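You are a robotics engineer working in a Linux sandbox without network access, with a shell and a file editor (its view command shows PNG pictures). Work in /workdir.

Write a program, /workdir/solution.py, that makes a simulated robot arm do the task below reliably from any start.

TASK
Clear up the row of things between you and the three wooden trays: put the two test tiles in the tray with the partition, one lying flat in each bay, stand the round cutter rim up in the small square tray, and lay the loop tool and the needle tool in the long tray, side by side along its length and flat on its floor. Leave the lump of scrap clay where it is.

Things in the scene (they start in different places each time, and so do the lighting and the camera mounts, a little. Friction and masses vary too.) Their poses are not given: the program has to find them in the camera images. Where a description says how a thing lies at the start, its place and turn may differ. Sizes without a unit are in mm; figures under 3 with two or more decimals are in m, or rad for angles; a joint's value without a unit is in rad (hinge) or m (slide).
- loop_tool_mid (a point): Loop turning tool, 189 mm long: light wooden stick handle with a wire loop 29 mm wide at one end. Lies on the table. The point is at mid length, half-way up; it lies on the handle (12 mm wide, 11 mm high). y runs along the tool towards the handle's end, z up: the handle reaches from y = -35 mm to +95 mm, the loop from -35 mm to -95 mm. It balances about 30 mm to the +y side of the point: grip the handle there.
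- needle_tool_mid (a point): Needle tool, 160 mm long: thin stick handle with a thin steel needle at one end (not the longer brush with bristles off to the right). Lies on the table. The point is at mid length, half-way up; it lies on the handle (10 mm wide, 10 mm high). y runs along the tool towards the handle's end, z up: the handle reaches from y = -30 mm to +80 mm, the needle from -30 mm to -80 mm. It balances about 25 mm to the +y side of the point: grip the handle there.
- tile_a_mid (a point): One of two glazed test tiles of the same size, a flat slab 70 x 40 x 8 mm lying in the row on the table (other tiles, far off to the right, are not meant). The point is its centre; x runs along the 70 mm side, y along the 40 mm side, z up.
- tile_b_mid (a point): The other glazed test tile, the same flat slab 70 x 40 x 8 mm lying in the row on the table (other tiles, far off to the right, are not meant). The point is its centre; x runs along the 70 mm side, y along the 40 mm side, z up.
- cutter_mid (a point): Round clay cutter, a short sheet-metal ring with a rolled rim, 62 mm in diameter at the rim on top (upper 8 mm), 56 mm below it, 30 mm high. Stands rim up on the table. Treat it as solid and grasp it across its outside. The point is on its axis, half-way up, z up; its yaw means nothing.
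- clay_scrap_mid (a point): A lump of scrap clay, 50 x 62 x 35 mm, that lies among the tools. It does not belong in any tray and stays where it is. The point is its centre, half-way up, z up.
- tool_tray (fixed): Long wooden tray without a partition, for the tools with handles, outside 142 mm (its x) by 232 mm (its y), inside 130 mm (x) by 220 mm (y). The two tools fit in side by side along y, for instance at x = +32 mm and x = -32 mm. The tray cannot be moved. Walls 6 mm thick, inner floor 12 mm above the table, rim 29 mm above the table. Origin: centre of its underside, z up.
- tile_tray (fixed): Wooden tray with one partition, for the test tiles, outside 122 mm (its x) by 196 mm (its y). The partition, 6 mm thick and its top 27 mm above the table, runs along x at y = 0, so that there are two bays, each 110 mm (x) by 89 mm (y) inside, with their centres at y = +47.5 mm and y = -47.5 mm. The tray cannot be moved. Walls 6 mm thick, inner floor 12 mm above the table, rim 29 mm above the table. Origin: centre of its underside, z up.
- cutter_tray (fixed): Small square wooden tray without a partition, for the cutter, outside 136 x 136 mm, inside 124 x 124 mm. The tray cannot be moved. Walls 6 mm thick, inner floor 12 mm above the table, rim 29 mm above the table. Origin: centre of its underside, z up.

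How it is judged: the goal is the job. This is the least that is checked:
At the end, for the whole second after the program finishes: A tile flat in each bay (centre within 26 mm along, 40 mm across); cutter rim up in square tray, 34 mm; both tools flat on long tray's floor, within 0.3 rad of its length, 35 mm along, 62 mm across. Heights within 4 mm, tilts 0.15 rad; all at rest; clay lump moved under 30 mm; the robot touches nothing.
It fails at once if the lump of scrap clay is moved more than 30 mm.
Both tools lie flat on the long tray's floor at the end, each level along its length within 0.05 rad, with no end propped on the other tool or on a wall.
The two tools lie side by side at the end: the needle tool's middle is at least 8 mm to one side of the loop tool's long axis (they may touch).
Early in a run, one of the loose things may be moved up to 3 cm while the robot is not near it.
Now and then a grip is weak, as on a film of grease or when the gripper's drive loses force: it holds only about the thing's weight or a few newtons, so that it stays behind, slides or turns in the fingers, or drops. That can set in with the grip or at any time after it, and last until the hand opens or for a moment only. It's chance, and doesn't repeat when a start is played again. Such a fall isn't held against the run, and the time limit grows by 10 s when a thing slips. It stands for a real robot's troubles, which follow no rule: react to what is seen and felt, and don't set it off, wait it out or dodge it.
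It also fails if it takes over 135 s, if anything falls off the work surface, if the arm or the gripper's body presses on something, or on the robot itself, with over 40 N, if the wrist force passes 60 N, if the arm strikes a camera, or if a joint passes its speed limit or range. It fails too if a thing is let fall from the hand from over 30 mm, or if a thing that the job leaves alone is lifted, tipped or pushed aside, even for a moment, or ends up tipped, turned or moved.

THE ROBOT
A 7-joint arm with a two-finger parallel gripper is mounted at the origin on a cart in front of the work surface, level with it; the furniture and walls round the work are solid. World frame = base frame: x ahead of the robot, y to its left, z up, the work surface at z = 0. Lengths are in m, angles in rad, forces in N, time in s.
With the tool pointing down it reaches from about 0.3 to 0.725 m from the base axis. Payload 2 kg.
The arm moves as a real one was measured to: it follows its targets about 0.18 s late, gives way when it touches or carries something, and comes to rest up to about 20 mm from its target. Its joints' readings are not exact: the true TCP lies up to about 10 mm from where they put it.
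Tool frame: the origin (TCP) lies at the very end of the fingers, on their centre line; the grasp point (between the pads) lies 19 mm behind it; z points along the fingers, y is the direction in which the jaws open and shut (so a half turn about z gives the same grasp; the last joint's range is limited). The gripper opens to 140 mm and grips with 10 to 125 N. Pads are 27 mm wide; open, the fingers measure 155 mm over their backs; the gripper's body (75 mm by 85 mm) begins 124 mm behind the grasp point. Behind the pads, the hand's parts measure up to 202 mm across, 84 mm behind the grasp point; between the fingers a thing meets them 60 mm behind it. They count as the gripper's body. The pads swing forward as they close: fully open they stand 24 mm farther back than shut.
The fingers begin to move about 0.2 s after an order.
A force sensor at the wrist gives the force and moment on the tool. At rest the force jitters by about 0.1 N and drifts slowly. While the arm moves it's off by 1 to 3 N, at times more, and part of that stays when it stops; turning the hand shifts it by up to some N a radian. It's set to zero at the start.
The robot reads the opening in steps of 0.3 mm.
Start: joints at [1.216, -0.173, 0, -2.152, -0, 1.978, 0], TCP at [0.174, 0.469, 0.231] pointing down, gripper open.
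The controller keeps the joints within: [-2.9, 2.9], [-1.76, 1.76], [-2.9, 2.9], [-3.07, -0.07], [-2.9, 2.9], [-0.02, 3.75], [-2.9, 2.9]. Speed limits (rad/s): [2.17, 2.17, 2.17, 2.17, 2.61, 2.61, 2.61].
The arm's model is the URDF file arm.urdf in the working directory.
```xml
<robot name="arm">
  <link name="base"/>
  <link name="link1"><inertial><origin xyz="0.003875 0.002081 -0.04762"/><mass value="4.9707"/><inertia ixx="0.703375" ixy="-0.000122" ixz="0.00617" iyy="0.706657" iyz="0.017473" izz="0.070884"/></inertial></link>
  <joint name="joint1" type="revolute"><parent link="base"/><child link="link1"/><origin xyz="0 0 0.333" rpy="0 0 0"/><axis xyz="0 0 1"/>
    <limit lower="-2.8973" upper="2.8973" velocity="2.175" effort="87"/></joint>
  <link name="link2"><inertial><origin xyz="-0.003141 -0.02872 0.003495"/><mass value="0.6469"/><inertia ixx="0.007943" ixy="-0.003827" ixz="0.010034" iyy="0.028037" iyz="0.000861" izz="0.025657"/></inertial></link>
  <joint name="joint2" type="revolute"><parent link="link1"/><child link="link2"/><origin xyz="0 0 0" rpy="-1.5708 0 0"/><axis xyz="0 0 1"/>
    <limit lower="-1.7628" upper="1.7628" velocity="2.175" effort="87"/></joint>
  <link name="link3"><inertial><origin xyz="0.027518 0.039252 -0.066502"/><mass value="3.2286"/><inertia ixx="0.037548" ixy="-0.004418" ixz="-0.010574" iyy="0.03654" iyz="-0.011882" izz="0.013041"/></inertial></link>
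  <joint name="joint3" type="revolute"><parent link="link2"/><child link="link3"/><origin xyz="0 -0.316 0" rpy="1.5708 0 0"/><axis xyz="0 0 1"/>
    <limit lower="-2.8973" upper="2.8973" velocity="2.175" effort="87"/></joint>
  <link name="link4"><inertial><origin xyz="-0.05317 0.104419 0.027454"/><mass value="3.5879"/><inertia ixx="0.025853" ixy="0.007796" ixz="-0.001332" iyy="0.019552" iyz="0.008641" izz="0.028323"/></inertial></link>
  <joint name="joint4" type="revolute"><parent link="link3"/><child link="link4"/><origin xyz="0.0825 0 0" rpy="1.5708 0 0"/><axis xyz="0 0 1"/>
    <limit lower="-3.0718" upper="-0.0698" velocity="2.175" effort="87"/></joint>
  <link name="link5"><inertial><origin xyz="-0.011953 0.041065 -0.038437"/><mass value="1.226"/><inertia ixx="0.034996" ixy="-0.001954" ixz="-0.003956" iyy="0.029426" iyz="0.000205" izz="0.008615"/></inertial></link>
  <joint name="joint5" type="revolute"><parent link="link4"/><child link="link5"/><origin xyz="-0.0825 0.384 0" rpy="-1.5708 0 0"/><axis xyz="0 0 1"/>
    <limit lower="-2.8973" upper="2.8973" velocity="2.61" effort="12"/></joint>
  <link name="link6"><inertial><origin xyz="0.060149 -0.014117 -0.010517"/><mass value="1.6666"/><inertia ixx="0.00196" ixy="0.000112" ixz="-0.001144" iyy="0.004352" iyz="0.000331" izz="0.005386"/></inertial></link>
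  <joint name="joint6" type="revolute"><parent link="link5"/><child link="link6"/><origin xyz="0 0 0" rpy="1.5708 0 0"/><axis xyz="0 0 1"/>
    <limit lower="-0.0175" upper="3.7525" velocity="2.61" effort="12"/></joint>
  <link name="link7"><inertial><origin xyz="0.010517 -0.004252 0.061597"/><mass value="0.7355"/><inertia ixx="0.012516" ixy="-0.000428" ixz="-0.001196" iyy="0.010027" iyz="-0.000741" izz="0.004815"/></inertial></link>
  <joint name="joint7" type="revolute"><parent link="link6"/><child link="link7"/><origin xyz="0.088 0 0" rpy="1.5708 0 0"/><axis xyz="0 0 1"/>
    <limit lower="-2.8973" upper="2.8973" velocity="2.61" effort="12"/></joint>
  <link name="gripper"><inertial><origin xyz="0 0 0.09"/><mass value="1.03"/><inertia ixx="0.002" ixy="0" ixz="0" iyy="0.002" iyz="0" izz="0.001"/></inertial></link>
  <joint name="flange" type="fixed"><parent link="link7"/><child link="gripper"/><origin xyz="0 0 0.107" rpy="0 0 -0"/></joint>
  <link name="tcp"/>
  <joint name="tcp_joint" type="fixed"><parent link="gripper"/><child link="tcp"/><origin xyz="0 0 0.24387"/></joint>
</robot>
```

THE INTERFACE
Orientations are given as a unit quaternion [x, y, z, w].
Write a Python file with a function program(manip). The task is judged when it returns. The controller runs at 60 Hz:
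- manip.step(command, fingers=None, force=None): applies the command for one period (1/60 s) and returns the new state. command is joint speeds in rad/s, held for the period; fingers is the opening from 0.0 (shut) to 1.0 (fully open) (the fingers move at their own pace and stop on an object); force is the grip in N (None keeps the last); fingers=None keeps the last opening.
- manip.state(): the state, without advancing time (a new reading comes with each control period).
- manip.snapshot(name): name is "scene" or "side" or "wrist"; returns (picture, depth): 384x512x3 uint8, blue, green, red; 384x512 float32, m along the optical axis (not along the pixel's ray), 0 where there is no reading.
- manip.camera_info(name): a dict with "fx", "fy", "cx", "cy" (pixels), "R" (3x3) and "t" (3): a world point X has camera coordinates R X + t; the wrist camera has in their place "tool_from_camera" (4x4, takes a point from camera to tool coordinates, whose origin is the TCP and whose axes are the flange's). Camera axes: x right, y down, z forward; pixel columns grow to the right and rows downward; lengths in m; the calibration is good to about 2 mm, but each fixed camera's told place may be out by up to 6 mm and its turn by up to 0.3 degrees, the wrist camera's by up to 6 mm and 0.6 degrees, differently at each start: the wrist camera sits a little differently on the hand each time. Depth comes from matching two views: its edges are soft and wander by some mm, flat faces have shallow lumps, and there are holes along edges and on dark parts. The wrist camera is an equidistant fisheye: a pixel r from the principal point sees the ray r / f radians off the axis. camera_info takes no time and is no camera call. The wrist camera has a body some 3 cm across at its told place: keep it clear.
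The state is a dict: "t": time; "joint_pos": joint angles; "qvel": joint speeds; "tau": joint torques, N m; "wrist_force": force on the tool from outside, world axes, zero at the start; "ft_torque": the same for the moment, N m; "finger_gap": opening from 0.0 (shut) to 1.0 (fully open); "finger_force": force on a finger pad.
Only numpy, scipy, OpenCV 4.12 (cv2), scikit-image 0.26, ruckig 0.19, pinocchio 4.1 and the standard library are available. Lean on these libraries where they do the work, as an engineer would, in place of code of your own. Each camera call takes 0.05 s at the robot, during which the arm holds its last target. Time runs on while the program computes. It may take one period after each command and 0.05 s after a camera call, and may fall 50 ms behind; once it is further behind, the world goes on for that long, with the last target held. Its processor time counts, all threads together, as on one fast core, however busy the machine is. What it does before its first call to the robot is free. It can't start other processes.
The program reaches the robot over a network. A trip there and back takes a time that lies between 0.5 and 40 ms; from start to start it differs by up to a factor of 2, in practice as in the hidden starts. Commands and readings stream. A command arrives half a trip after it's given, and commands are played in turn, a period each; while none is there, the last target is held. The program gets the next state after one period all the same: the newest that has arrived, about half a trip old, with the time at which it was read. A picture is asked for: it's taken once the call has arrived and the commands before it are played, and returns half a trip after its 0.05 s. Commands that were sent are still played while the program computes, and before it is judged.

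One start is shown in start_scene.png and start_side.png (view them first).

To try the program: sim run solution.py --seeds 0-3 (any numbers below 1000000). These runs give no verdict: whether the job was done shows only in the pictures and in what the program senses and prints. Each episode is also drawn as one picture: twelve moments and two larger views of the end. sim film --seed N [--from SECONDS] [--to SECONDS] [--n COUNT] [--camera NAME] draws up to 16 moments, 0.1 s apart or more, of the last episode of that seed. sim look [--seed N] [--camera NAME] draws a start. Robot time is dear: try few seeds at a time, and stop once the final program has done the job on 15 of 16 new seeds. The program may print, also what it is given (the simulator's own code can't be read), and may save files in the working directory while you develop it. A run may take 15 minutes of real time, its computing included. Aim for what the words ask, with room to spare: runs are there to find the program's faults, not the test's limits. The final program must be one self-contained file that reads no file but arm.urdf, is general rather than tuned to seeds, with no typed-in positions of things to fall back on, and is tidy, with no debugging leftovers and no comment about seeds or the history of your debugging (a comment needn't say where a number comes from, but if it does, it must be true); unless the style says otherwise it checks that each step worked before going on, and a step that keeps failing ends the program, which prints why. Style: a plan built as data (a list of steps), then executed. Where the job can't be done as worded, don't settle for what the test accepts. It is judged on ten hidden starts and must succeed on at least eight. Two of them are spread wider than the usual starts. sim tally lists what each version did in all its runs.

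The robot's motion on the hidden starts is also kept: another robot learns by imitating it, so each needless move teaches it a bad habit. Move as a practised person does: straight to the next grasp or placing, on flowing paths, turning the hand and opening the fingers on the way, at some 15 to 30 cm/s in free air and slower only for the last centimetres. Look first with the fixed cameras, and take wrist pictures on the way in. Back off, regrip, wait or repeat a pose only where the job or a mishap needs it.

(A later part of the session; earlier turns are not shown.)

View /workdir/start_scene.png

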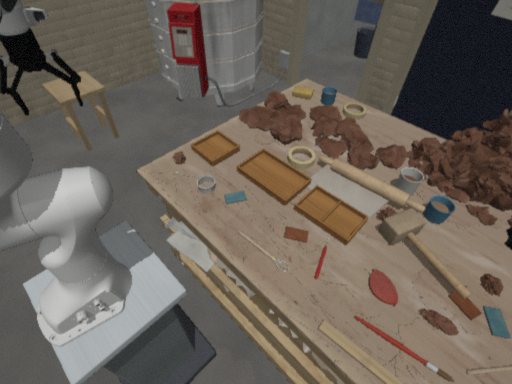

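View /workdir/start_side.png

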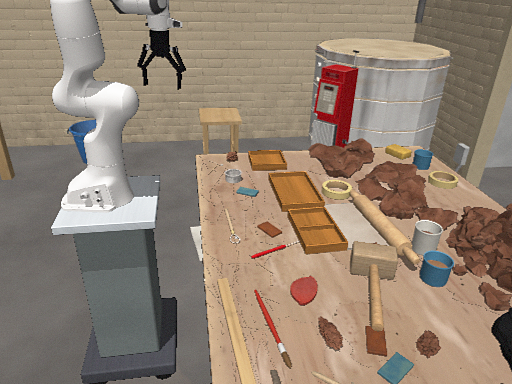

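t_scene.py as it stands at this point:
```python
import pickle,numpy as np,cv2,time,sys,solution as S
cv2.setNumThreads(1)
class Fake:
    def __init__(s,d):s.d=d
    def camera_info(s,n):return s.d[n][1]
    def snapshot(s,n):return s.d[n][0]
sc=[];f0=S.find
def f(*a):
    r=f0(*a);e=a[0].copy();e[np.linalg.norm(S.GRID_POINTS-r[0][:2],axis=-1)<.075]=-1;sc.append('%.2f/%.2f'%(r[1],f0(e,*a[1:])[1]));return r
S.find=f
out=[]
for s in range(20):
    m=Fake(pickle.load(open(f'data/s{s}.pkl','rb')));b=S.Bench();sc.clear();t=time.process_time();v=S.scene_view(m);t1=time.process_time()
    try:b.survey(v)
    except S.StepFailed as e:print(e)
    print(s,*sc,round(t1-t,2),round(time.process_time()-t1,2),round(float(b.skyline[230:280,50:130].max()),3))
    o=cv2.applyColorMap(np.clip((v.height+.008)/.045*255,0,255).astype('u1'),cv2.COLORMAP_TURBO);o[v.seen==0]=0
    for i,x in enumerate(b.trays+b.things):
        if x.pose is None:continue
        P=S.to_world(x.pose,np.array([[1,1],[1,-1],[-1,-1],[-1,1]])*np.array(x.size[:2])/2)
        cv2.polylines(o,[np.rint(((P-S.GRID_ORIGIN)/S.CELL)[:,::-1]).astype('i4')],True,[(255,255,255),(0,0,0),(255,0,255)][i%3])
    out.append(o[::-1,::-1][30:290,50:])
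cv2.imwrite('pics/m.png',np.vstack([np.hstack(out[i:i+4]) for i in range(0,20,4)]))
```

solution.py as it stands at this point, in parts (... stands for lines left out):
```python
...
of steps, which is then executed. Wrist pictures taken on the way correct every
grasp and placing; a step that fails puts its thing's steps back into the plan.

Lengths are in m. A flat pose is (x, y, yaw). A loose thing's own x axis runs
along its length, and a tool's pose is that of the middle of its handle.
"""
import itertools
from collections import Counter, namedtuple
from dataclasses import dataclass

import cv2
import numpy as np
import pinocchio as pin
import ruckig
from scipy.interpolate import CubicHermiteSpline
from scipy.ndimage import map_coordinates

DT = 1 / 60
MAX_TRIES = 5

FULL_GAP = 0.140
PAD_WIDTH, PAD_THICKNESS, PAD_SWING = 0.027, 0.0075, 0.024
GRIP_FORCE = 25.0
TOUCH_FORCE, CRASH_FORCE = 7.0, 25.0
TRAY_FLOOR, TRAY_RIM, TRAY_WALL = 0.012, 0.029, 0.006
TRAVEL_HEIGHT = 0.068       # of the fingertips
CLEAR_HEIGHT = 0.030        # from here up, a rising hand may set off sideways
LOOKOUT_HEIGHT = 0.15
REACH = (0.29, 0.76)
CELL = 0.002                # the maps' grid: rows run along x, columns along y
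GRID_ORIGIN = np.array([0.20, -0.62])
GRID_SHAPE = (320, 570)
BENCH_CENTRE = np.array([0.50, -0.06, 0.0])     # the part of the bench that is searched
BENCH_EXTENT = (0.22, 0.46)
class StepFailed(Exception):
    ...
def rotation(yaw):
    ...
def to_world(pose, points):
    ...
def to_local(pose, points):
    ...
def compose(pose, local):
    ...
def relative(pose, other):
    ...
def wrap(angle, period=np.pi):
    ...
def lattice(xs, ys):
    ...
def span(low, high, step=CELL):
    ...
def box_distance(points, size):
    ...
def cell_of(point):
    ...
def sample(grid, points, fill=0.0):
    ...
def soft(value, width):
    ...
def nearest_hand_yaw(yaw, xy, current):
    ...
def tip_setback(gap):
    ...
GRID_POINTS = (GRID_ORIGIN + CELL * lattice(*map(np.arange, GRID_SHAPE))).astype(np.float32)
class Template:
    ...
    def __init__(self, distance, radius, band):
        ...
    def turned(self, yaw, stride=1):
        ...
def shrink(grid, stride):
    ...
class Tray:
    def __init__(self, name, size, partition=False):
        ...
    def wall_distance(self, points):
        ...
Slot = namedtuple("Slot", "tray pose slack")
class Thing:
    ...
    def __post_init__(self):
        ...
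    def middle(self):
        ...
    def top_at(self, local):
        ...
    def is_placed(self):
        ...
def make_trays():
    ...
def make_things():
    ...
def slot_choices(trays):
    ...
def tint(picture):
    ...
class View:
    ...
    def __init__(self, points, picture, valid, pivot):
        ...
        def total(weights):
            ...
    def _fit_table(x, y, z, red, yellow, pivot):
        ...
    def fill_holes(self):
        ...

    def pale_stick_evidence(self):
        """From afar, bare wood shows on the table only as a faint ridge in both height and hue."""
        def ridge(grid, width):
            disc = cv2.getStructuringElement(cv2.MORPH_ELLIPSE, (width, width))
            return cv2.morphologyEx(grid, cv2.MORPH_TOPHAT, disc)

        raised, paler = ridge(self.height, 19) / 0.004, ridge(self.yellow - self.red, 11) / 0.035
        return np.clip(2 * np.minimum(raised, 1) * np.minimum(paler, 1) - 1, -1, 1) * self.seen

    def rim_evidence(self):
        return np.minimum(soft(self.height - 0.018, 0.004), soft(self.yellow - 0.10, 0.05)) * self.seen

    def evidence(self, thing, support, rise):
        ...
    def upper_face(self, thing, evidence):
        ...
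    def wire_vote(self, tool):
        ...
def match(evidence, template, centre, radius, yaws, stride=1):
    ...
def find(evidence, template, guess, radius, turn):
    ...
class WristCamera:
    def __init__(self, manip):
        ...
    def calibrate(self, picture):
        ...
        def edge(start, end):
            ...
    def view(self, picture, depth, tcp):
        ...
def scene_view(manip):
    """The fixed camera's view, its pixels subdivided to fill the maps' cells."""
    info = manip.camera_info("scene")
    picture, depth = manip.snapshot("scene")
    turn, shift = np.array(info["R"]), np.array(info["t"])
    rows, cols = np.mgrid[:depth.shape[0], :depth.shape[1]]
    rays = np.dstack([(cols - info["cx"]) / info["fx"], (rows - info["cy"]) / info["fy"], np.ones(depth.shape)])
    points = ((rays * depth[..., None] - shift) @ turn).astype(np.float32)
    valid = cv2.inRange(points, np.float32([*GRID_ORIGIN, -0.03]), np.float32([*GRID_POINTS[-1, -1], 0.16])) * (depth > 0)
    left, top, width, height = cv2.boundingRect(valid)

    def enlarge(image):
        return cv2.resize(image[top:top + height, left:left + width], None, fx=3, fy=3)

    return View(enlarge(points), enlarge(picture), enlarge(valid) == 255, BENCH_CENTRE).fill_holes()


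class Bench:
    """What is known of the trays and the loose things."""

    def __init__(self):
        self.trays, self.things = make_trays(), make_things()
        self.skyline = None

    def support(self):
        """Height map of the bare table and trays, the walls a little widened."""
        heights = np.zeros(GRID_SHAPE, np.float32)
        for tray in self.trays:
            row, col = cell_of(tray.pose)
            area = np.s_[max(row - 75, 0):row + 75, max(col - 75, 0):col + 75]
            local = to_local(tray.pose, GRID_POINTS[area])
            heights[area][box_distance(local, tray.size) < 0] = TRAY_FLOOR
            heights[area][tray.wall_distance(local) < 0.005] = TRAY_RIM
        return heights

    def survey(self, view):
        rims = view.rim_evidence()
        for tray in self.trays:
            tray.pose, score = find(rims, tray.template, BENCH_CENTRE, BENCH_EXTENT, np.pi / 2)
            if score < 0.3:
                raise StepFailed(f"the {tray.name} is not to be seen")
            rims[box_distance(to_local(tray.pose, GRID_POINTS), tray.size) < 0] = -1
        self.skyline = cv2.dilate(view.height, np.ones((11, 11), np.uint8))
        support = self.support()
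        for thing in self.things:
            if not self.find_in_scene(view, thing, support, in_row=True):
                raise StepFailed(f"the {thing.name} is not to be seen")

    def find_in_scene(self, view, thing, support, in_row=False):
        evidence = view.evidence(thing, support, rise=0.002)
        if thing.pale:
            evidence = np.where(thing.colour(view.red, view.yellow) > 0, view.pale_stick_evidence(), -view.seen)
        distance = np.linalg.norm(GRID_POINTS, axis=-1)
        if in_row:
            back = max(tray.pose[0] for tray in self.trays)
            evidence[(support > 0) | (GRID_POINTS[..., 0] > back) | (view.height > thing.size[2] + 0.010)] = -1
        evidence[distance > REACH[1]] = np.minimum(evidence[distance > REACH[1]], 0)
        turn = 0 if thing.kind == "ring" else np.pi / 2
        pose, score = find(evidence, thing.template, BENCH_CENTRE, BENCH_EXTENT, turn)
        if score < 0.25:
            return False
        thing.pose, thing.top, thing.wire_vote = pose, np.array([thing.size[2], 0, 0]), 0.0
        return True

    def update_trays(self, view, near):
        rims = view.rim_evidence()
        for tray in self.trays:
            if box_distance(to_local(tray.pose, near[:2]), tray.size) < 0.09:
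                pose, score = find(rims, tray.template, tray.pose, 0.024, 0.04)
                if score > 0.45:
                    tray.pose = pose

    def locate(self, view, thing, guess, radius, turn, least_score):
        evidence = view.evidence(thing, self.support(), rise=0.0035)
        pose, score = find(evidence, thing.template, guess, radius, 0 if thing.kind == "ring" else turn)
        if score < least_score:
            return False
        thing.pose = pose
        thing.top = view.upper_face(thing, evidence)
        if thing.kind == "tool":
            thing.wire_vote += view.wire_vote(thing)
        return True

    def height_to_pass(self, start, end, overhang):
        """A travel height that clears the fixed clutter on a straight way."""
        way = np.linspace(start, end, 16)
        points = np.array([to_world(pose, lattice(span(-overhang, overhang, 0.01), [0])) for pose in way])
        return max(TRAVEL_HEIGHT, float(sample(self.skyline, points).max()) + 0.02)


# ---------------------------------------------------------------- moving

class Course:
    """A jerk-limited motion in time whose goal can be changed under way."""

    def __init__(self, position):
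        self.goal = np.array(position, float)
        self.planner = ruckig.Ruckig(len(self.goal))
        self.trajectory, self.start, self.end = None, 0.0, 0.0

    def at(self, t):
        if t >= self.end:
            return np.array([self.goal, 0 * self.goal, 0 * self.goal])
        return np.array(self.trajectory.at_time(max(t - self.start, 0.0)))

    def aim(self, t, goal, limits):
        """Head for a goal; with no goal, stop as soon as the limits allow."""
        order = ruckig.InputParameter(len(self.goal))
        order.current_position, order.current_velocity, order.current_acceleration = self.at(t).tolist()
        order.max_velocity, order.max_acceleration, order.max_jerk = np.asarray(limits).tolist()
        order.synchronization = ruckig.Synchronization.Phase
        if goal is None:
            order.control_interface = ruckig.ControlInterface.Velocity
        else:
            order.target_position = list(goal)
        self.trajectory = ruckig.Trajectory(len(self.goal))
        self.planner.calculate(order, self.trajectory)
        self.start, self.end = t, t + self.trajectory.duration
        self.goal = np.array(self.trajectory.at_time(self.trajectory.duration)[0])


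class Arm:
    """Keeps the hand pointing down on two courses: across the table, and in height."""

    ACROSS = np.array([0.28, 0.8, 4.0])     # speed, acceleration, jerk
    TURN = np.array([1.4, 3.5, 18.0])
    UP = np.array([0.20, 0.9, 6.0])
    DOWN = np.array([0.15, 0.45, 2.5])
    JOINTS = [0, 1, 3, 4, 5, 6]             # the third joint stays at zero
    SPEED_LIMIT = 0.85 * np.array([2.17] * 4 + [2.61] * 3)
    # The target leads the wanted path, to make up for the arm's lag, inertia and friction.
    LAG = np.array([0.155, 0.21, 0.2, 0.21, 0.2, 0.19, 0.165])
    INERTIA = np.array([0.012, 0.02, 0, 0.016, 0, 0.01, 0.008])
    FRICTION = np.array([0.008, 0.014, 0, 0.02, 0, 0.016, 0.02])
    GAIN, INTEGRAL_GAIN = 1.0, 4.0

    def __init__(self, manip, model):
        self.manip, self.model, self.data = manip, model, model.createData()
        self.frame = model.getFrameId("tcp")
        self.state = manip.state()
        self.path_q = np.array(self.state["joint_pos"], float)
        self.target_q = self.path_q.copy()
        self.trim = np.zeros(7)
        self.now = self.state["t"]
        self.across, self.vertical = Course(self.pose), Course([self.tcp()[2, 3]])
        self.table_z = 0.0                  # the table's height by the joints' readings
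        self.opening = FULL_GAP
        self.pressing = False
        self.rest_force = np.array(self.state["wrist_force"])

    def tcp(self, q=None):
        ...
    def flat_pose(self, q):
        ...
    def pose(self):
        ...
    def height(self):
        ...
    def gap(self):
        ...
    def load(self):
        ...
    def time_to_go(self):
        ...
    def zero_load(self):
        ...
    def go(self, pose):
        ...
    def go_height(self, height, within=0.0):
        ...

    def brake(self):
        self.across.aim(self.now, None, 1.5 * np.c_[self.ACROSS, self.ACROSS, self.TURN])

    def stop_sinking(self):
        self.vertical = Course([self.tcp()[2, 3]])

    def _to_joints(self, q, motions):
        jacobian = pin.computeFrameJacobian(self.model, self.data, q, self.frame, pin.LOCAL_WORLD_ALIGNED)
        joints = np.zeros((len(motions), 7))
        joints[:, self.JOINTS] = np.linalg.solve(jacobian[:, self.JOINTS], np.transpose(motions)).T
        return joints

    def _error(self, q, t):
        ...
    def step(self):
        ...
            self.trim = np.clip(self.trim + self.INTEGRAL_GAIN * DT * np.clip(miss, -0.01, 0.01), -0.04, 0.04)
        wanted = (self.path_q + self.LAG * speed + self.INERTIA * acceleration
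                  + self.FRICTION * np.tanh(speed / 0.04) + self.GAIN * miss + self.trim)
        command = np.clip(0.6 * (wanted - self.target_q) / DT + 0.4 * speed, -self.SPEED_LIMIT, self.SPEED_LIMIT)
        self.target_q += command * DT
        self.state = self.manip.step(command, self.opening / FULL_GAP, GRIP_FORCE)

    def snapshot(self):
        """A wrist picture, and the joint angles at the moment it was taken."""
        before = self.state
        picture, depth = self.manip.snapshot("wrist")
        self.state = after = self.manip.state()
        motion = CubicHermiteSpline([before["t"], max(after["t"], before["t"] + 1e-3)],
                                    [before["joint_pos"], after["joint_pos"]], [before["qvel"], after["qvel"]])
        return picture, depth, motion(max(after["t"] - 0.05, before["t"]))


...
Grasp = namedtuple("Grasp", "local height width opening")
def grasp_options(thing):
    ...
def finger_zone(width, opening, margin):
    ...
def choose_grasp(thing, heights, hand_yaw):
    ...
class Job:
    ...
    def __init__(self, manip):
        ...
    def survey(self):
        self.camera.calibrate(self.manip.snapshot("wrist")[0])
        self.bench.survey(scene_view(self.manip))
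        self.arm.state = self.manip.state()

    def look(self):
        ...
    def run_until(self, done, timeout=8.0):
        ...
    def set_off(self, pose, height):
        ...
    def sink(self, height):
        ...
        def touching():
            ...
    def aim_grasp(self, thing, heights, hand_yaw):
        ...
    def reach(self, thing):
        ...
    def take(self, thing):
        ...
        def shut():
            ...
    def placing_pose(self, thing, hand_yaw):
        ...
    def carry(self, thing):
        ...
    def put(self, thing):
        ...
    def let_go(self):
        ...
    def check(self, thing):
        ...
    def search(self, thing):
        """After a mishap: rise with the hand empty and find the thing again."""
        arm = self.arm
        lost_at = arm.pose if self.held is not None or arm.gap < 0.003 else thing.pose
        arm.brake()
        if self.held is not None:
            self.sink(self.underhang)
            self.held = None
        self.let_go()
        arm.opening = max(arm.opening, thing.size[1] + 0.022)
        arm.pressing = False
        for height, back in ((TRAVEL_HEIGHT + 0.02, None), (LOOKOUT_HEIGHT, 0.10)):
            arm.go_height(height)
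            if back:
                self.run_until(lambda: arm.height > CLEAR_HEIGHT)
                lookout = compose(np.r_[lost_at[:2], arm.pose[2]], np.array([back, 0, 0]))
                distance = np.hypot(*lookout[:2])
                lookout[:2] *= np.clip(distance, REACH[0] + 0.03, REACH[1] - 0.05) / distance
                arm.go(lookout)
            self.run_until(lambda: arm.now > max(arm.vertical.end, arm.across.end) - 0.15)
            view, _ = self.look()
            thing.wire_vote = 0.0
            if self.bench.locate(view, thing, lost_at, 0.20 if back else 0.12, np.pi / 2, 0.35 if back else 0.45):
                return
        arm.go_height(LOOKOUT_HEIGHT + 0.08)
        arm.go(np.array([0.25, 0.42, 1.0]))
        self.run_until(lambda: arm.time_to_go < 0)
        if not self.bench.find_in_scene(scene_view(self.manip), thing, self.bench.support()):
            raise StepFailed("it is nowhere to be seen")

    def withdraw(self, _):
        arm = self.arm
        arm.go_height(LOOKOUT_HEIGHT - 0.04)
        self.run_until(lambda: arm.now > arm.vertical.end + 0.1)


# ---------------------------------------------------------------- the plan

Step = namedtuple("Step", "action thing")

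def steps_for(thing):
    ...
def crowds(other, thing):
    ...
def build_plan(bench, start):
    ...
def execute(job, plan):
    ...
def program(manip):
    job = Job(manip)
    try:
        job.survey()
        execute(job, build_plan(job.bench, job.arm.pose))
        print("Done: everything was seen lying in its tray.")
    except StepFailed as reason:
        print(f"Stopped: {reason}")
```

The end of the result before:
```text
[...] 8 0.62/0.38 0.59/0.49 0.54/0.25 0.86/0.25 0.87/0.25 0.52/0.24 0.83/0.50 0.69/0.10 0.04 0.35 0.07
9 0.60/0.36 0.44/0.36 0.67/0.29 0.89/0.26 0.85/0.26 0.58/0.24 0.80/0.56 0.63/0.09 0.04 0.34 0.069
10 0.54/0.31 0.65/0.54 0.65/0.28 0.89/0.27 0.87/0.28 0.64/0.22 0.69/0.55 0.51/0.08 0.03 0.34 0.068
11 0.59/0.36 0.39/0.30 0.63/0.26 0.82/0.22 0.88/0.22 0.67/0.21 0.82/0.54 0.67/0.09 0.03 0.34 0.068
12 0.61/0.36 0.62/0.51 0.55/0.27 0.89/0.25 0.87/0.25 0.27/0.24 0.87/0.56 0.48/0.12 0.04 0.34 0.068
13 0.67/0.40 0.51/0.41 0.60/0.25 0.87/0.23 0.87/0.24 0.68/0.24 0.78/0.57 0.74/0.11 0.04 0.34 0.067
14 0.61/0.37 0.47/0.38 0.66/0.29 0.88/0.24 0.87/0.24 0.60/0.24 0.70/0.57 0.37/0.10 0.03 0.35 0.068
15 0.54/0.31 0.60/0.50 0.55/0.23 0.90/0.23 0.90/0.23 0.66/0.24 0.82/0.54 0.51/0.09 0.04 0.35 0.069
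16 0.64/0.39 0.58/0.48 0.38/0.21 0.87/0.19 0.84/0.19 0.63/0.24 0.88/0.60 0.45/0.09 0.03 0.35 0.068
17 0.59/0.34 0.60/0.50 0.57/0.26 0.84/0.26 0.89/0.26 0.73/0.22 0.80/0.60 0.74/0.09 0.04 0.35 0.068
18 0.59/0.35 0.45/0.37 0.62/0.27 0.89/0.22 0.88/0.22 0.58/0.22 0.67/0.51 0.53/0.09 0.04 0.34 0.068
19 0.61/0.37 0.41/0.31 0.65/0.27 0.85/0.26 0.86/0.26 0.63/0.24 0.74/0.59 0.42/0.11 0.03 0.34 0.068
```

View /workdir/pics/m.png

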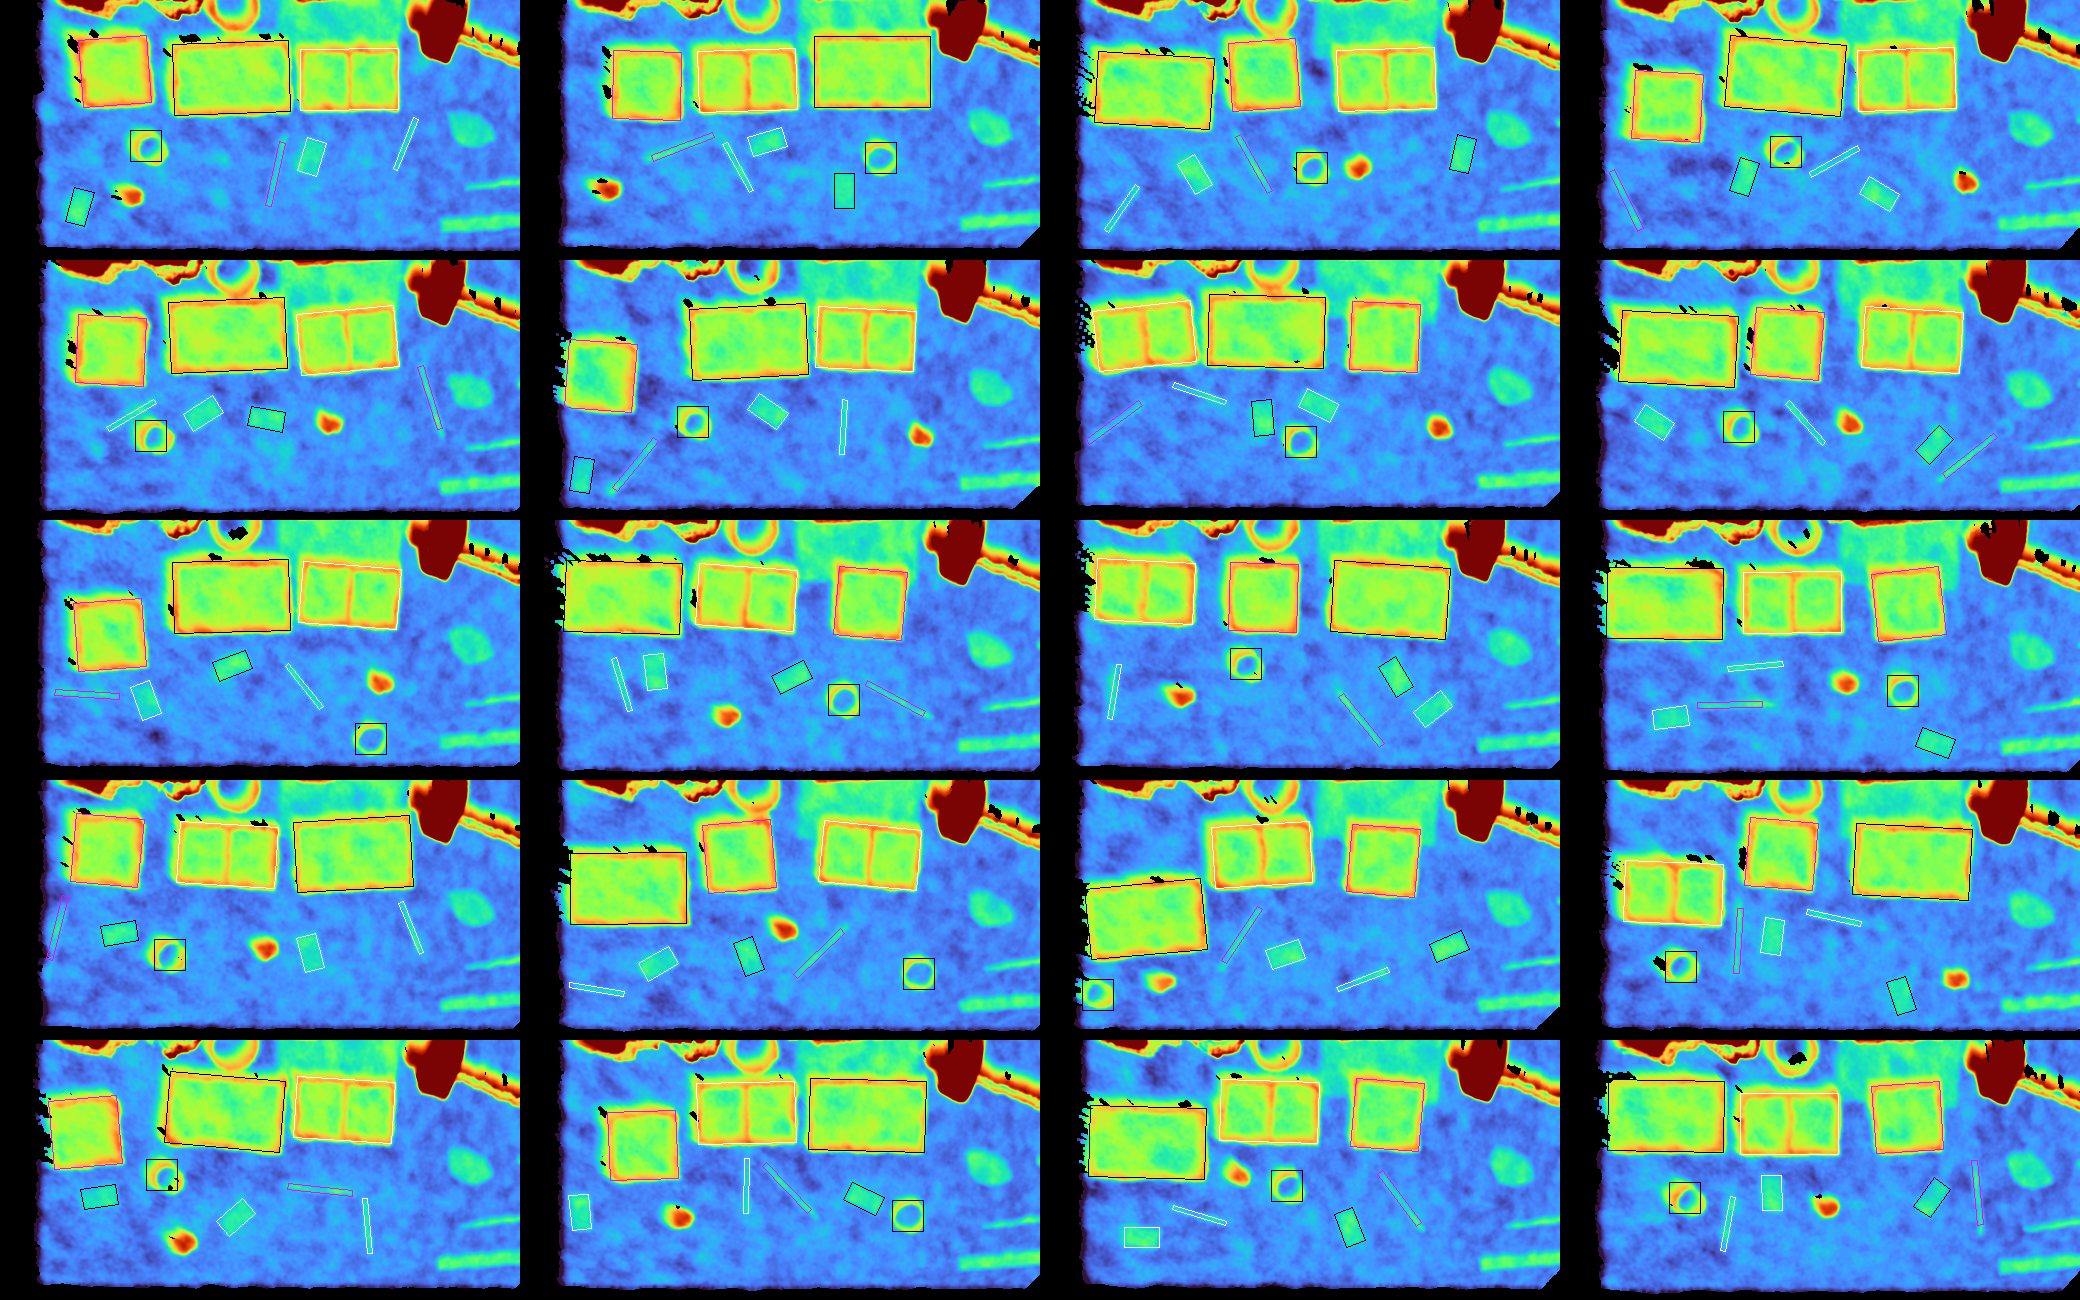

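```bash
cd /workdir; python - <<'E'
s=open('solution.py').read()
a=s.index("        support = self.support()\n        for thing in self.things:");b=s.index("    def update_trays")
s=s[:a]+'''        behind = GRID_POINTS[..., 0] > max(tray.pose[0] for tray in self.trays)
        support = self.support()
        row = (support == 0) & ~behind & (view.seen > 0)
        for thing in self.things:
            evidence = view.evidence(thing, support, rise=0.002)
            if thing.pale:
                evidence = np.minimum(view.pale_stick_evidence(), soft(thing.colour(view.red, view.yellow), 0.05))
            evidence[~row | (view.height > thing.size[2] + 0.010)] = -1
            evidence[(evidence > 0) & ~clear_border(evidence > 0)] = -1     # long clutter that leaves the map
            turn = 0 if thing.kind == "ring" else np.pi / 2
            thing.pose, _ = find(evidence, thing.template, BENCH_CENTRE, BENCH_EXTENT, turn)
            thing.top = np.array([thing.size[2], 0, 0])

'''+s[b:]
s=s.replace("from scipy.ndimage import map_coordinates\n","from scipy.ndimage import map_coordinates\nfrom skimage.segmentation import clear_border\n")
s=s.replace("if score < 0.3:","if score < 0.2:")
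s=s.replace("ridge(self.height, 19) / 0.004, ridge(self.yellow - self.red, 11) / 0.035","ridge(self.height, 19) / 0.004, ridge(self.yellow - self.red, 11) / 0.025")
a=s.index("        for height, back in");b=s.index("    def withdraw")
s=s[:a]+'''        thing.wire_vote = 0.0
        arm.go_height(TRAVEL_HEIGHT + 0.02)
        self.run_until(lambda: arm.now > arm.vertical.end - 0.15 and arm.time_to_go < 0.15)
        if self.bench.locate(self.look()[0], thing, lost_at, 0.12, np.pi / 2, 0.45):
            return
        # The camera sees best behind the hand: stand past the place, then look along the whole bench.
        side = BENCH_EXTENT[1] * np.sign(lost_at[1] - BENCH_CENTRE[1])
        spots = [np.r_[lost_at[:2], arm.pose[2]]] + [BENCH_CENTRE + [0, k * side, 0] for k in (0.6, 0, -0.6)]
        for spot in spots:
            lookout = compose(spot, np.array([0.10, 0, 0]))
            distance = np.hypot(*lookout[:2])
            lookout[:2] *= np.clip(distance, REACH[0] + 0.03, REACH[1] - 0.05) / distance
            self.set_off(lookout, LOOKOUT_HEIGHT)
            self.run_until(lambda: arm.time_to_go < 0.2)
            if self.bench.locate(self.look()[0], thing, spot, 0.19, np.pi / 2, 0.45):
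                return
        raise StepFailed("it is nowhere to be seen")

'''+s[b:]
open('solution.py','w').write(s)
E
OMP_NUM_THREADS=1 python t_scene.py | cut -d' ' -f1,5-9
cat solution.py > e2.py; cat >> e2.py <<'E'
def program(m):
    j=Job(m);j.survey();a=j.arm
    print('cal',(j.camera.mount[:3,3]-j.camera.info['tool_from_camera'][:3,3]).round(4))
    # a free spot
    v=scene_view(m);d=cv2.distanceTransform(((v.height<.003)&(v.seen>0)&(abs(v.red)<.1)).astype('u1'),2,5);d[GRID_POINTS[...,0]>.5]=0;d[abs(GRID_POINTS[...,1])>.3]=0
    p=GRID_POINTS[np.unravel_index(d.argmax(),d.shape)];print(p,d.max()*2);a.state=m.state()
    log=[];st=a.step
    def step():
        st();e=a._error(a.state['joint_pos'],a.now);log.append(np.r_[a.state['t'],a.now,e[[0,1,2,5]]*1000,a.height*1000,a.load,np.hypot(*a.across.at(a.now)[1,:2])*1000])
    a.step=step
    a.opening=.03
    j.set_off(np.r_[p,0],.068);j.run_until(lambda:a.time_to_go<.3);j.look();print('tz',a.table_z)
    for g in (.012,.04,.062,.085):
        a.opening=g;t=a.now;j.sink(.008);j.run_until(lambda:False,.3)
        if g==.012:
            np.set_printoptions(precision=2,suppress=True,linewidth=170);print(np.array(log)[::8])
        a.zero_load();a.vertical.aim(a.now,[a.table_z-.014],[[.01],[.1],[1]]);r=[]
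        j.run_until(lambda:(r.append((a.height,a.load[2])),a.load[2]>6)[1],3)
        r=np.array(r);print(g,'setback',round(tip_setback(g)*1000,1),'h at 1.5N,3N,6N',[round(r[np.argmax(r[:,1]>f),0]*1000,1) for f in(1.5,3,6)])
        a.stop_sinking();a.go_height(.02);j.run_until(lambda:False,.5)
E
sim run e2.py --seeds 3-4
```

```text
0 0.87/0.00 0.84/0.08 0.72/0.29 0.81/0.25 0.50/0.06
1 0.85/0.00 0.91/0.06 0.69/0.25 0.85/0.26 0.68/0.04
2 0.88/0.00 0.88/0.10 0.74/0.22 0.71/0.27 0.59/0.05
3 0.88/0.00 0.84/0.08 0.49/0.32 0.75/0.26 0.51/0.03
4 0.88/0.00 0.88/0.07 0.63/0.28 0.80/0.26 0.51/0.04
5 0.88/0.00 0.81/0.10 0.53/0.33 0.86/0.26 0.50/0.02
6 0.89/0.00 0.86/0.09 0.37/0.23 0.69/0.26 0.62/0.02
7 0.86/0.00 0.88/0.09 0.74/0.31 0.83/0.29 0.53/0.04
8 0.86/0.00 0.87/0.09 0.65/0.20 0.83/0.30 0.68/0.05
9 0.89/0.00 0.85/0.10 0.68/0.29 0.80/0.26 0.63/0.03
10 0.89/0.00 0.87/0.07 0.73/0.21 0.69/0.29 0.51/0.06
11 0.82/0.00 0.88/0.09 0.71/0.27 0.82/0.26 0.67/0.04
12 0.89/0.00 0.87/0.08 0.37/0.30 0.87/0.27 0.48/0.03
13 0.87/0.00 0.87/0.06 0.73/0.32 0.78/0.26 0.74/0.08
14 0.88/0.00 0.87/0.17 0.69/0.21 0.70/0.29 0.40/0.04
15 0.90/0.00 0.90/0.10 0.72/0.30 0.82/0.25 0.53/0.02
16 0.87/0.00 0.84/0.07 0.69/0.23 0.88/0.26 0.43/0.04
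17 0.84/0.00 0.89/0.06 0.75/0.31 0.80/0.27 0.74/0.08
18 0.89/0.00 0.88/0.13 0.69/0.25 0.67/0.26 0.53/0.04
19 0.85/0.00 0.86/0.08 0.72/0.25 0.74/0.27 0.41/0.03
seed 3: stopped at 3.02 s: the program stopped with an error, or used up its computing time (3.02 s, 0.22 s of it while the program computed)
  peaks (forces smoothed over 0.04 s; joint_speed as a share of its limit): {'wrist_N': 16.41, 'joint_speed': 0.68}
  printed:
    Traceback (most recent call last):
      File "/workdir/e2.py", line 964, in program
        a.opening=g;t=a.now;j.sink(.008);j.run_until(lambda:False,.3)
                                         ~~~~~~~~~~~^^^^^^^^^^^^^^^^^
      File "/workdir/e2.py", line 720, in run_until
        raise StepFailed("the hand ran into something")
    program.StepFailed: the hand ran into something
    cal [0.0001 0.001  0.0036]
    [ 0.338 -0.006] 56.34419
    tz -0.0014259403105825186
seed 4: ran (13.22 s, 0.18 s of it while the program computed)
  peaks (forces smoothed over 0.04 s; joint_speed as a share of its limit): {'wrist_N': 9.17, 'joint_speed': 0.7}
  printed:
    cal [ 0.0014  0.001  -0.0033]
    [0.34 0.17] 63.513187
    tz 0.0005363559466786683
    [[   0.35    0.03    0.01   -0.01   -0.01   -0.04  228.92   -0.06    0.03   -0.      2.22]
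     [   0.48    0.3     7.97  -13.71   -9.17  -56.11  227.58   -1.57    2.65    1.88  160.  ]
     [   0.62    0.57   24.01  -48.64  -20.93 -156.54  207.32   -3.42    3.57    2.9   280.  ]
     [   0.75    0.75    8.55  -28.84   -3.    -78.51  166.18   -3.75    3.09   -2.07  280.  ]
     [   0.88    0.88  -14.3    22.78   16.64   52.91  129.66    5.27   -4.45   -4.07  280.  ]
     [   1.02    1.02   -0.79   24.71    8.44   18.18  120.97    0.02   -2.89   -1.79  280.  ]
     [   1.15    1.15   12.79  -13.17   -9.59  -11.35  122.12   -2.84    5.58    4.04  280.  ]
     [   1.28    1.28   10.15   -8.43   -1.82   -1.98   97.47   -1.47    4.48    0.59  272.25]
     [   1.42    1.42    0.02   21.33   13.73   37.22   66.33    4.04   -4.92   -3.06  203.48]
     [   1.6     1.6    -2.95    9.21    9.      9.47   58.81   -0.87    2.59    2.3    58.53]
     [   1.73    1.73   -2.93   -6.07   -1.11    4.12   64.53   -1.52    5.92    3.34    2.85]
     [   1.87    1.87    0.47   -1.98   -4.46    9.8    60.38   -0.33    5.48    4.07    0.  ]
     [   2.      2.      5.06    7.08    0.46   17.22   41.46   -1.25    2.94    4.36    0.  ]
     [   2.13    2.13    6.26    7.76    7.02   13.44   18.76   -1.73    4.64    2.9     0.  ]
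     [   2.27    2.27    3.53    4.29    7.82    8.36    5.58   -1.66    4.09    1.19    0.  ]
     [   2.4     2.4    -3.63   -0.5     2.32    5.08    6.13   -1.11    4.27    1.56    0.  ]
     [   2.53    2.53  -10.92   -4.14   -4.09    3.15   12.09   -1.53    4.64    3.26    0.  ]
     [   2.67    2.67   -9.22   -3.28   -4.23    1.77   12.23   -0.98    4.44    3.41    0.  ]
     [   2.8     2.8    -3.78   -0.6    -1.04    1.21    9.04   -1.94    4.02    2.49    0.  ]
     [   2.93    2.93   -2.37   -0.11   -0.24    1.11    8.24   -1.2     4.63    3.05    0.  ]
     [   3.07    3.07   -2.33   -0.24   -0.26    0.81    8.26   -1.03    4.38    2.7     0.  ]]
    0.012 setback 0.1 h at 1.5N,3N,6N [np.float64(1.6), np.float64(1.6), np.float64(1.6)]
    0.04 setback 1.3 h at 1.5N,3N,6N [np.float64(0.5), np.float64(0.5), np.float64(0.5)]
    0.062 setback 3.7 h at 1.5N,3N,6N [np.float64(-1.6), np.float64(-1.6), np.float64(-1.6)]
    0.085 setback 7.6 h at 1.5N,3N,6N [np.float64(-5.4), np.float64(-5.4), np.float64(-5.4)]
seed 3 drawn, picture: /workdir/pics/film_25_3.png
seed 4 drawn, picture: /workdir/pics/film_25_4.png
2 run
```

```bash
cd /workdir; wc -l solution.py; cat kin.txt > a6.py; cat >> a6.py <<'E'
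import glob
from scipy.optimize import least_squares
from scipy.signal import savgol_filter as sg
log,pics=pickle.load(open(glob.glob('data/e1*')[0],'rb'))
np.set_printoptions(precision=3,suppress=True,linewidth=170)
t=np.array([s['t'] for p,q,s in log]);qc=np.array([q for p,q,s in log]);q=np.array([s['joint_pos'] for p,_,s in log]);v=np.array([s['qvel'] for p,_,s in log]);tau=np.array([s['tau'] for p,_,s in log])
g=np.array([pin.computeGeneralizedGravity(M,D,x).copy() for x in q]);u=tau-g
print(np.c_[t,qc[:,0],q[:,0],v[:,0],u[:,0]][196:222])
Js=np.array([pin.computeFrameJacobian(M,D,x,M.getFrameId('gripper'),pin.LOCAL_WORLD_ALIGNED).copy() for x in q])
for d in np.arange(0,7):
    idx=np.maximum(np.searchsorted(t,t-d/60-1e-3),0);e=qc[idx]-q
    cols=[]
    for x in(e,-v):
        for sl in(slice(0,3),slice(3,6)): cols.append(np.einsum('nki,nkj,nj->ni',Js[:,sl],Js[:,sl],x))
        for j in range(7):c=np.zeros_like(x);c[:,j]=x[:,j];cols.append(c)
    for j in range(7):c=np.zeros_like(x);c[:,j]=1;cols.append(c)
    A=np.array([c.ravel() for c in cols]).T;c=np.linalg.lstsq(A,u.ravel(),rcond=None)[0];print(d,(A@c-u.ravel()).std(),c[:18])
E
python a6.py
```

```text
950 solution.py
[[ 3.483  0.215  0.316 -0.311 -3.163]
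 [ 3.5    0.204  0.31  -0.346 -3.268]
 [ 3.575  0.193  0.278 -0.499 -2.657]
 [ 3.592  0.181  0.27  -0.524 -1.416]
 [ 3.608  0.169  0.261 -0.517 -0.339]
 [ 3.625  0.156  0.253 -0.503  0.6  ]
 [ 3.642  0.143  0.244 -0.498  0.113]
 [ 3.658  0.13   0.236 -0.484 -0.486]
 [ 3.675  0.116  0.228 -0.482 -1.022]
 [ 3.692  0.102  0.22  -0.488 -1.509]
 [ 3.708  0.088  0.212 -0.501 -1.964]
 [ 3.725  0.074  0.203 -0.521 -2.341]
 [ 3.742  0.059  0.194 -0.543 -2.66 ]
 [ 3.758  0.044  0.185 -0.573 -2.883]
 [ 3.775  0.03   0.175 -0.602 -3.064]
 [ 3.792  0.015  0.165 -0.637 -3.179]
 [ 3.808 -0.     0.154 -0.672 -3.219]
 [ 3.875 -0.015  0.104 -0.803 -2.897]
 [ 3.892 -0.03   0.091 -0.815 -1.224]
 [ 3.908 -0.044  0.077 -0.81   0.455]
 [ 3.925 -0.059  0.064 -0.777  1.709]
 [ 3.942 -0.074  0.052 -0.743  1.129]
 [ 3.958 -0.088  0.039 -0.719  0.523]
 [ 3.975 -0.102  0.027 -0.702  0.035]
 [ 3.992 -0.116  0.016 -0.692 -0.47 ]
 [ 4.008 -0.13   0.004 -0.69  -0.893]]
0 0.23784420131982498 [252.318   3.512  14.316  27.5    69.544  18.277  36.658  27.631   7.833  35.189   0.751   2.543   6.226  -7.034   4.669  -0.199   4.162   1.052]
1 0.20000110211565705 [292.086   5.023  17.309  28.297  67.733  20.156  49.903  27.968   9.453  37.171   0.955   2.761   6.371  -6.18    4.997  -0.411   3.757   1.215]
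2 0.15323087718333148 [337.311   6.987  21.945  28.684  65.36   21.864  59.492  27.953  11.157  38.637   1.179   3.123   6.449  -4.787   5.224  -0.631   3.255   1.341]
3 0.10928327375126946 [384.181   9.081  27.519  28.835  63.187  23.202  60.307  27.727  12.616  38.866   1.356   3.474   6.486  -3.023   5.303  -0.707   2.699   1.378]
4 0.11225841007671465 [427.872  10.68   31.249  29.094  62.676  23.844  42.358  27.632  13.387  37.186   1.401   3.471   6.509  -0.727   5.188  -0.611   2.143   1.277]
5 0.16342838685231123 [463.381  11.355  31.688  29.753  64.168  23.612  19.827  27.902  13.252  33.354   1.293   3.04    6.523  -0.213   4.868  -0.409   1.633   1.047]
6 0.2259276174515525 [487.344  11.149  28.115  30.796  67.274  22.6     3.376  28.491  12.458  27.532   1.084   2.281   6.48   -1.122   4.383  -0.224   1.162   0.754]
```

```bash
cd /workdir; cat >> a6.py <<'E'
print('----')
idx3=np.maximum(np.searchsorted(t,t-3/60-1e-3),0);idx4=np.maximum(np.searchsorted(t,t-4/60-1e-3),0);e=(qc[idx3]+qc[idx4])/2-q
for fr in('gripper','tcp'):
  Js=np.array([pin.computeFrameJacobian(M,D,x,M.getFrameId(fr),pin.LOCAL_WORLD_ALIGNED).copy() for x in q])
  cols=[]
  for x,dg in((e,[40,30,50,25,35,25,10]),(-v,[4,6,5,5,3,2,1])):
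    for sl in(slice(0,3),slice(3,6)): cols.append(np.einsum('nki,nkj,nj->ni',Js[:,sl],Js[:,sl],x))
    cols.append(x*dg)
  A=np.array([c.ravel() for c in cols]).T;c=np.linalg.lstsq(A,u.ravel(),rcond=None)[0];print(fr,(A@c-u.ravel()).std(),c)
from scipy.interpolate import interp1d
tt=np.arange(t[0],t[-1],1/60);a=interp1d(tt,sg(interp1d(t,v,axis=0)(tt),7,2,deriv=1,delta=1/60,axis=0),axis=0,fill_value='extrapolate')(t)
r=tau-np.array([pin.rnea(M,D,*x).copy() for x in zip(q,v,a)])
for j in (0,1,3,5,6):
    k=abs(v[:,j])>.03;A=np.c_[a[:,j],v[:,j],np.sign(v[:,j]),np.ones(len(t))][k];c=np.linalg.lstsq(A,r[k,j],rcond=None)[0];print(j,c,(A@c-r[k,j]).std())
print(abs(u[:,[2,4]]).max(0))
E
python a6.py | sed -n '/----/,$p'
```

```text
----
gripper 0.3411467095940559 [501.077  17.216   1.017  49.074   2.306   1.194]
tcp 0.528523717804443 [291.64   11.31    1.361  29.987   1.678   1.335]
0 [0.188 0.251 0.812 0.009] 0.17089718635505038
1 [ 0.375 -0.207  1.115 -1.788] 0.3121578473210308
3 [0.089 0.197 0.958 0.643] 0.09204519668275214
5 [ 0.035 -0.124  0.695 -0.008] 0.03384894381527496
6 [0.042 0.031 0.45  0.005] 0.028317516893124183
[3.084 0.344]
```

```bash
cd /workdir; python - <<'E'
s=open('solution.py').read()
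a=s.index("    # The target leads the wanted");b=s.index("    def __init__(self, manip, model)")
s=s[:a]+'''    # The arm acts as a delayed spring and damper (at the flange and in the joints) with dry
    # friction; these figures were fitted to a logged motion. The target is led to make up for it.
    DELAY = 0.055
    SPRING = np.repeat([400.0, 10.0], 3), np.array([30, 29, 50, 23.5, 35, 27, 13])
    DAMPER = np.repeat([38.0, 1.4], 3), np.array([3.5, 6.5, 5, 5.2, 3, 2.4, 1.35])
    FRICTION = np.array([0.8, 1.0, 0, 0.95, 0, 0.65, 0.43])
    GAIN, INTEGRAL_GAIN = 0.4, 3.0

'''+s[b:]
s=s.replace('''        self.frame = model.getFrameId("tcp")
''','''        self.frame, self.flange = model.getFrameId("tcp"), model.getFrameId("gripper")
''')
s=s.replace('''        self.now = self.state["t"]
        self.across''','''        self.now = self.state["t"]
        self.recent = deque([(self.now, self.path_q)], maxlen=20)
        self.across''').replace("import Counter, namedtuple","import Counter, deque, namedtuple")
a=s.index("    def _to_joints");b=s.index("    def snapshot(self)")
s=s[:a]+'''    def _jacobian(self, frame):
        return pin.computeFrameJacobian(self.model, self.data, self.path_q, frame, pin.LOCAL_WORLD_ALIGNED)

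    def _to_joints(self, *twists):
        joints = np.zeros((len(twists), 7))
        joints[:, self.JOINTS] = np.linalg.solve(self._jacobian(self.frame)[:, self.JOINTS], np.transpose(twists)).T
        return joints

    def _twist_between(self, tcp, position, turn):
        return np.r_[position - tcp[:3, 3], pin.log3(turn @ tcp[:3, :3].T)]

    def _lead(self, speed, acceleration):
        """The offset of the target from the path at which the arm's spring drives it along the path."""
        jacobian = self._jacobian(self.flange)
        spring, damper = (jacobian.T * at_flange @ jacobian + np.diag(in_joints)
                          for at_flange, in_joints in (self.SPRING, self.DAMPER))
        inertial = (pin.rnea(self.model, self.data, self.path_q, speed, acceleration)
                    - pin.computeGeneralizedGravity(self.model, self.data, self.path_q))
        return np.linalg.solve(spring, damper @ speed + inertial + self.FRICTION * np.tanh(speed / 0.02))

    def _miss(self):
        """How far the hand is from where the path has had time to bring it, as joint angles."""
        times, joints = zip(*self.recent)
        due = self.tcp(np.array([np.interp(self.state["t"] - self.DELAY, times, q) for q in np.transpose(joints)]))
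        return self._to_joints(self._twist_between(self.tcp(), due[:3, 3], due[:3, :3]))[0]

    def step(self):
        """One control period. Time lost to a picture is made up over the next few."""
        late = self.state["t"] - self.now
        self.now += DT + np.clip(late, 0, DT)
        (flat, *flat_rates), (z, *z_rates) = self.across.at(self.now), self.vertical.at(self.now)
        down = pin.rpy.rpyToMatrix(np.pi, 0.0, flat[2])
        advance = self._twist_between(self.tcp(self.path_q), np.r_[flat[:2], z], down)
        rates = [np.r_[rate[:2], z_rate, 0, 0, rate[2]] for rate, z_rate in zip(flat_rates, z_rates)]
        advance, speed, acceleration = self._to_joints(advance, *rates)
        self.path_q = self.path_q + advance
        self.recent.append((self.state["t"] + DT, self.path_q))
        miss = self._miss()
        if not self.pressing:
            self.trim = np.clip(self.trim + self.INTEGRAL_GAIN * DT * np.clip(miss, -0.008, 0.008), -0.03, 0.03)
        wanted = self.path_q + self._lead(speed, acceleration) + self.GAIN * miss + self.trim
        command = np.clip(0.7 * (wanted - self.target_q) / DT + 0.3 * speed, -self.SPEED_LIMIT, self.SPEED_LIMIT)
        self.target_q += command * DT
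        self.state = self.manip.step(command, self.opening / FULL_GAP, GRIP_FORCE)

    def resume(self):
        """Pick up the clock after a time at rest."""
        self.state = self.manip.state()
        self.now = self.state["t"]

'''+s[b:]
s=s.replace("        self.arm.state = self.manip.state()\n","        self.arm.resume()\n")
s=s.replace("""        job.survey()
        execute(job, build_plan(job.bench, job.arm.pose))""","""        job.survey()
        execute(job, build_plan(job.bench, job.arm.pose))""")
open('solution.py','w').write(s)
E
cat > armsim.py <<'E'
import numpy as np,pinocchio as pin,pickle,glob,solution as S
from collections import deque
M=pin.buildModelFromUrdf('arm.urdf');D=M.createData()
class Sim:
    def __init__(s,trip=0,fs=1,q=[1.216,-.168,0,-2.151,0,1.978,0]):
        s.q=np.array(q);s.v=np.zeros(7);s.tg=s.q.copy();s.t=0;s.buf=deque([s.q.copy()]*(11+int(trip/2*240)));s.hist=deque([s.rd()]*(1+int(trip/2*240)),maxlen=1+int(trip/2*240));s.trip=trip
        s.f=fs*np.array([.85,1.1,.9,1.,.7,.68,.45])
    def rd(s):return dict(t=s.t,joint_pos=s.q.copy(),qvel=s.v.copy(),wrist_force=np.zeros(3),finger_gap=1)
    def state(s):return s.hist[0]
    def adv(s,n):
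        for i in range(n):
            s.buf.append(s.tg.copy());tg=s.buf.popleft();J=pin.computeFrameJacobian(M,D,s.q,M.getFrameId('gripper'),pin.LOCAL_WORLD_ALIGNED)
            K,B=(J.T*a@J+np.diag(b) for a,b in(S.Arm.SPRING,S.Arm.DAMPER));m=pin.crba(M,D,s.q);m=np.triu(m)+np.triu(m,1).T+np.diag([.1,.1,.1,.1,.04,.04,.04]);h=1/240
            C=np.diag(s.f/np.maximum(abs(s.v),.002))
            s.v=np.linalg.solve(m+h*(B+C),m@s.v+h*(K@(tg-s.q)+[0,-.3,0,.1,0,0,0]));s.q=s.q+h*s.v;s.t+=h;s.hist.append(s.rd())
    def step(s,c,*a):s.tg=s.tg+c/60;s.adv(4);return s.state()
    def snapshot(s,n):s.adv(12+int(s.trip*240));return 0,0
def test(trip,fs,pr=False):
    m=Sim(trip,fs);a=S.Arm(m,M);L=[];R=[]
    def run(f):
        while not f():
            a.step();L.append(np.r_[a.now,(np.r_[a.across.at(a.now-.06)[0,:2],a.vertical.at(a.now-.06)[0]]-a.tcp()[:3,3])*1000,a.height*1000,np.linalg.norm(pin.computeFrameJacobian(M,D,m.q,a.frame)[:3]@m.v)*1000])
    for p in([.42,.2,.8],[.62,-.2,1.57],[.45,-.1,.2],[.63,.1,0],[.35,-.4,-1],[.6,.2,-1.57],[.5,.15,-1]):
        a.go_height(.068);run(lambda:a.height>.03);a.go(np.array(p))
        for k in([.8,.3] if a.time_to_go>1 else [.3]):run(lambda:a.time_to_go<k);a.snapshot()
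        a.go(np.array(p)+[.005,-.005,.05]);run(lambda:a.time_to_go<.35);a.go_height(.002);n=len(L);run(lambda:a.now>a.vertical.end+.1)
        e1=np.r_[a.pose[:2]-a.across.goal[:2],a.height-.002]*1000;run(lambda:a.now>a.vertical.end+.4)
        l=np.array(L[n:]);R.append(np.r_[np.hypot(*l[np.argmax(l[:,4]<25),1:3]),np.hypot(*e1[:2]),e1[2],np.hypot(*(a.pose[:2]-a.across.goal[:2]))*1000,a.height*1000-2,l[:,4].min()-2])
    if pr:print(np.array(L)[:330:6])
    return np.r_[abs(np.array(R)).max(0),abs(np.array(L)[:,1:4]).max(0)]
if __name__=='__main__':
    np.set_printoptions(precision=1,suppress=True,linewidth=170)
    log,pics=pickle.load(open(glob.glob('data/e1*')[0],'rb'));m=Sim();E=[]
    for p,q,s in log:
        m.adv(max(0,round((s['t']-m.t)*240)-4));m.tg=q;m.adv(4);E.append(m.q-s['joint_pos'])
    print('model err mrad',np.std(E,0)*1000)
    for g,i in((0,2),(.4,3),(.4,5),(.8,4)):
        S.Arm.GAIN,S.Arm.INTEGRAL_GAIN=g,i
        for trip,fs in((0,1),(.04,1),(.02,.7),(.02,1.3)):print(g,i,trip,fs,test(trip,fs))
E
OMP_NUM_THREADS=1 python armsim.py
```

```text
model err mrad [ 5.6  5.6  1.9  6.6  0.5  2.8 15.9]
0 2 0 1 [ 5.2  2.1  1.1  2.   1.   1.   9.6 14.7  5. ]
0 2 0.04 1 [ 5.4  4.9  2.8  4.7  2.6  2.9 14.8 21.3  6.5]
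0 2 0.02 0.7 [ 5.1  2.1  1.9  2.1  1.3  2.1 12.1 17.7  7.3]
0 2 0.02 1.3 [ 3.5  2.8  1.4  2.6  1.5  1.5 12.3 15.6  5.5]
0.4 3 0 1 [ 2.5  1.3  1.3  1.   1.1  1.1  8.2 11.9  5.5]
0.4 3 0.04 1 [ 3.   1.7  3.2  1.9  2.2  3.4 14.  20.3  8.1]
0.4 3 0.02 0.7 [ 2.9  1.1  0.6  1.   0.6  1.  11.  15.1  8.2]
0.4 3 0.02 1.3 [ 2.4  1.4  1.6  1.4  1.5  1.7 11.7 16.   4.5]
0.4 5 0 1 [1.6 1.2 2.3 1.  1.5 1.5 8.1 9.7 5.7]
0.4 5 0.04 1 [ 4.2  2.4  3.7  3.9  1.9  5.2 14.4 23.5  9.1]
0.4 5 0.02 0.7 [ 3.5  2.3  1.9  1.2  1.2  3.3 10.7 15.3  8.6]
0.4 5 0.02 1.3 [ 3.9  2.2  3.   2.2  1.7  3.5 10.4 15.8  5. ]
0.8 4 0 1 [ 1.2  0.8  1.5  0.5  1.1  1.1  7.5 10.3  5.9]
0.8 4 0.04 1 [ 6.2  3.3  1.9  2.8  1.1  4.9 14.7 22.6  9.7]
0.8 4 0.02 0.7 [ 3.1  1.2  1.1  1.2  0.9  1.3 10.4 14.9  8.8]
0.8 4 0.02 1.3 [ 2.9  1.2  1.1  1.   0.9  1.5 11.1 14.6  5.8]
```

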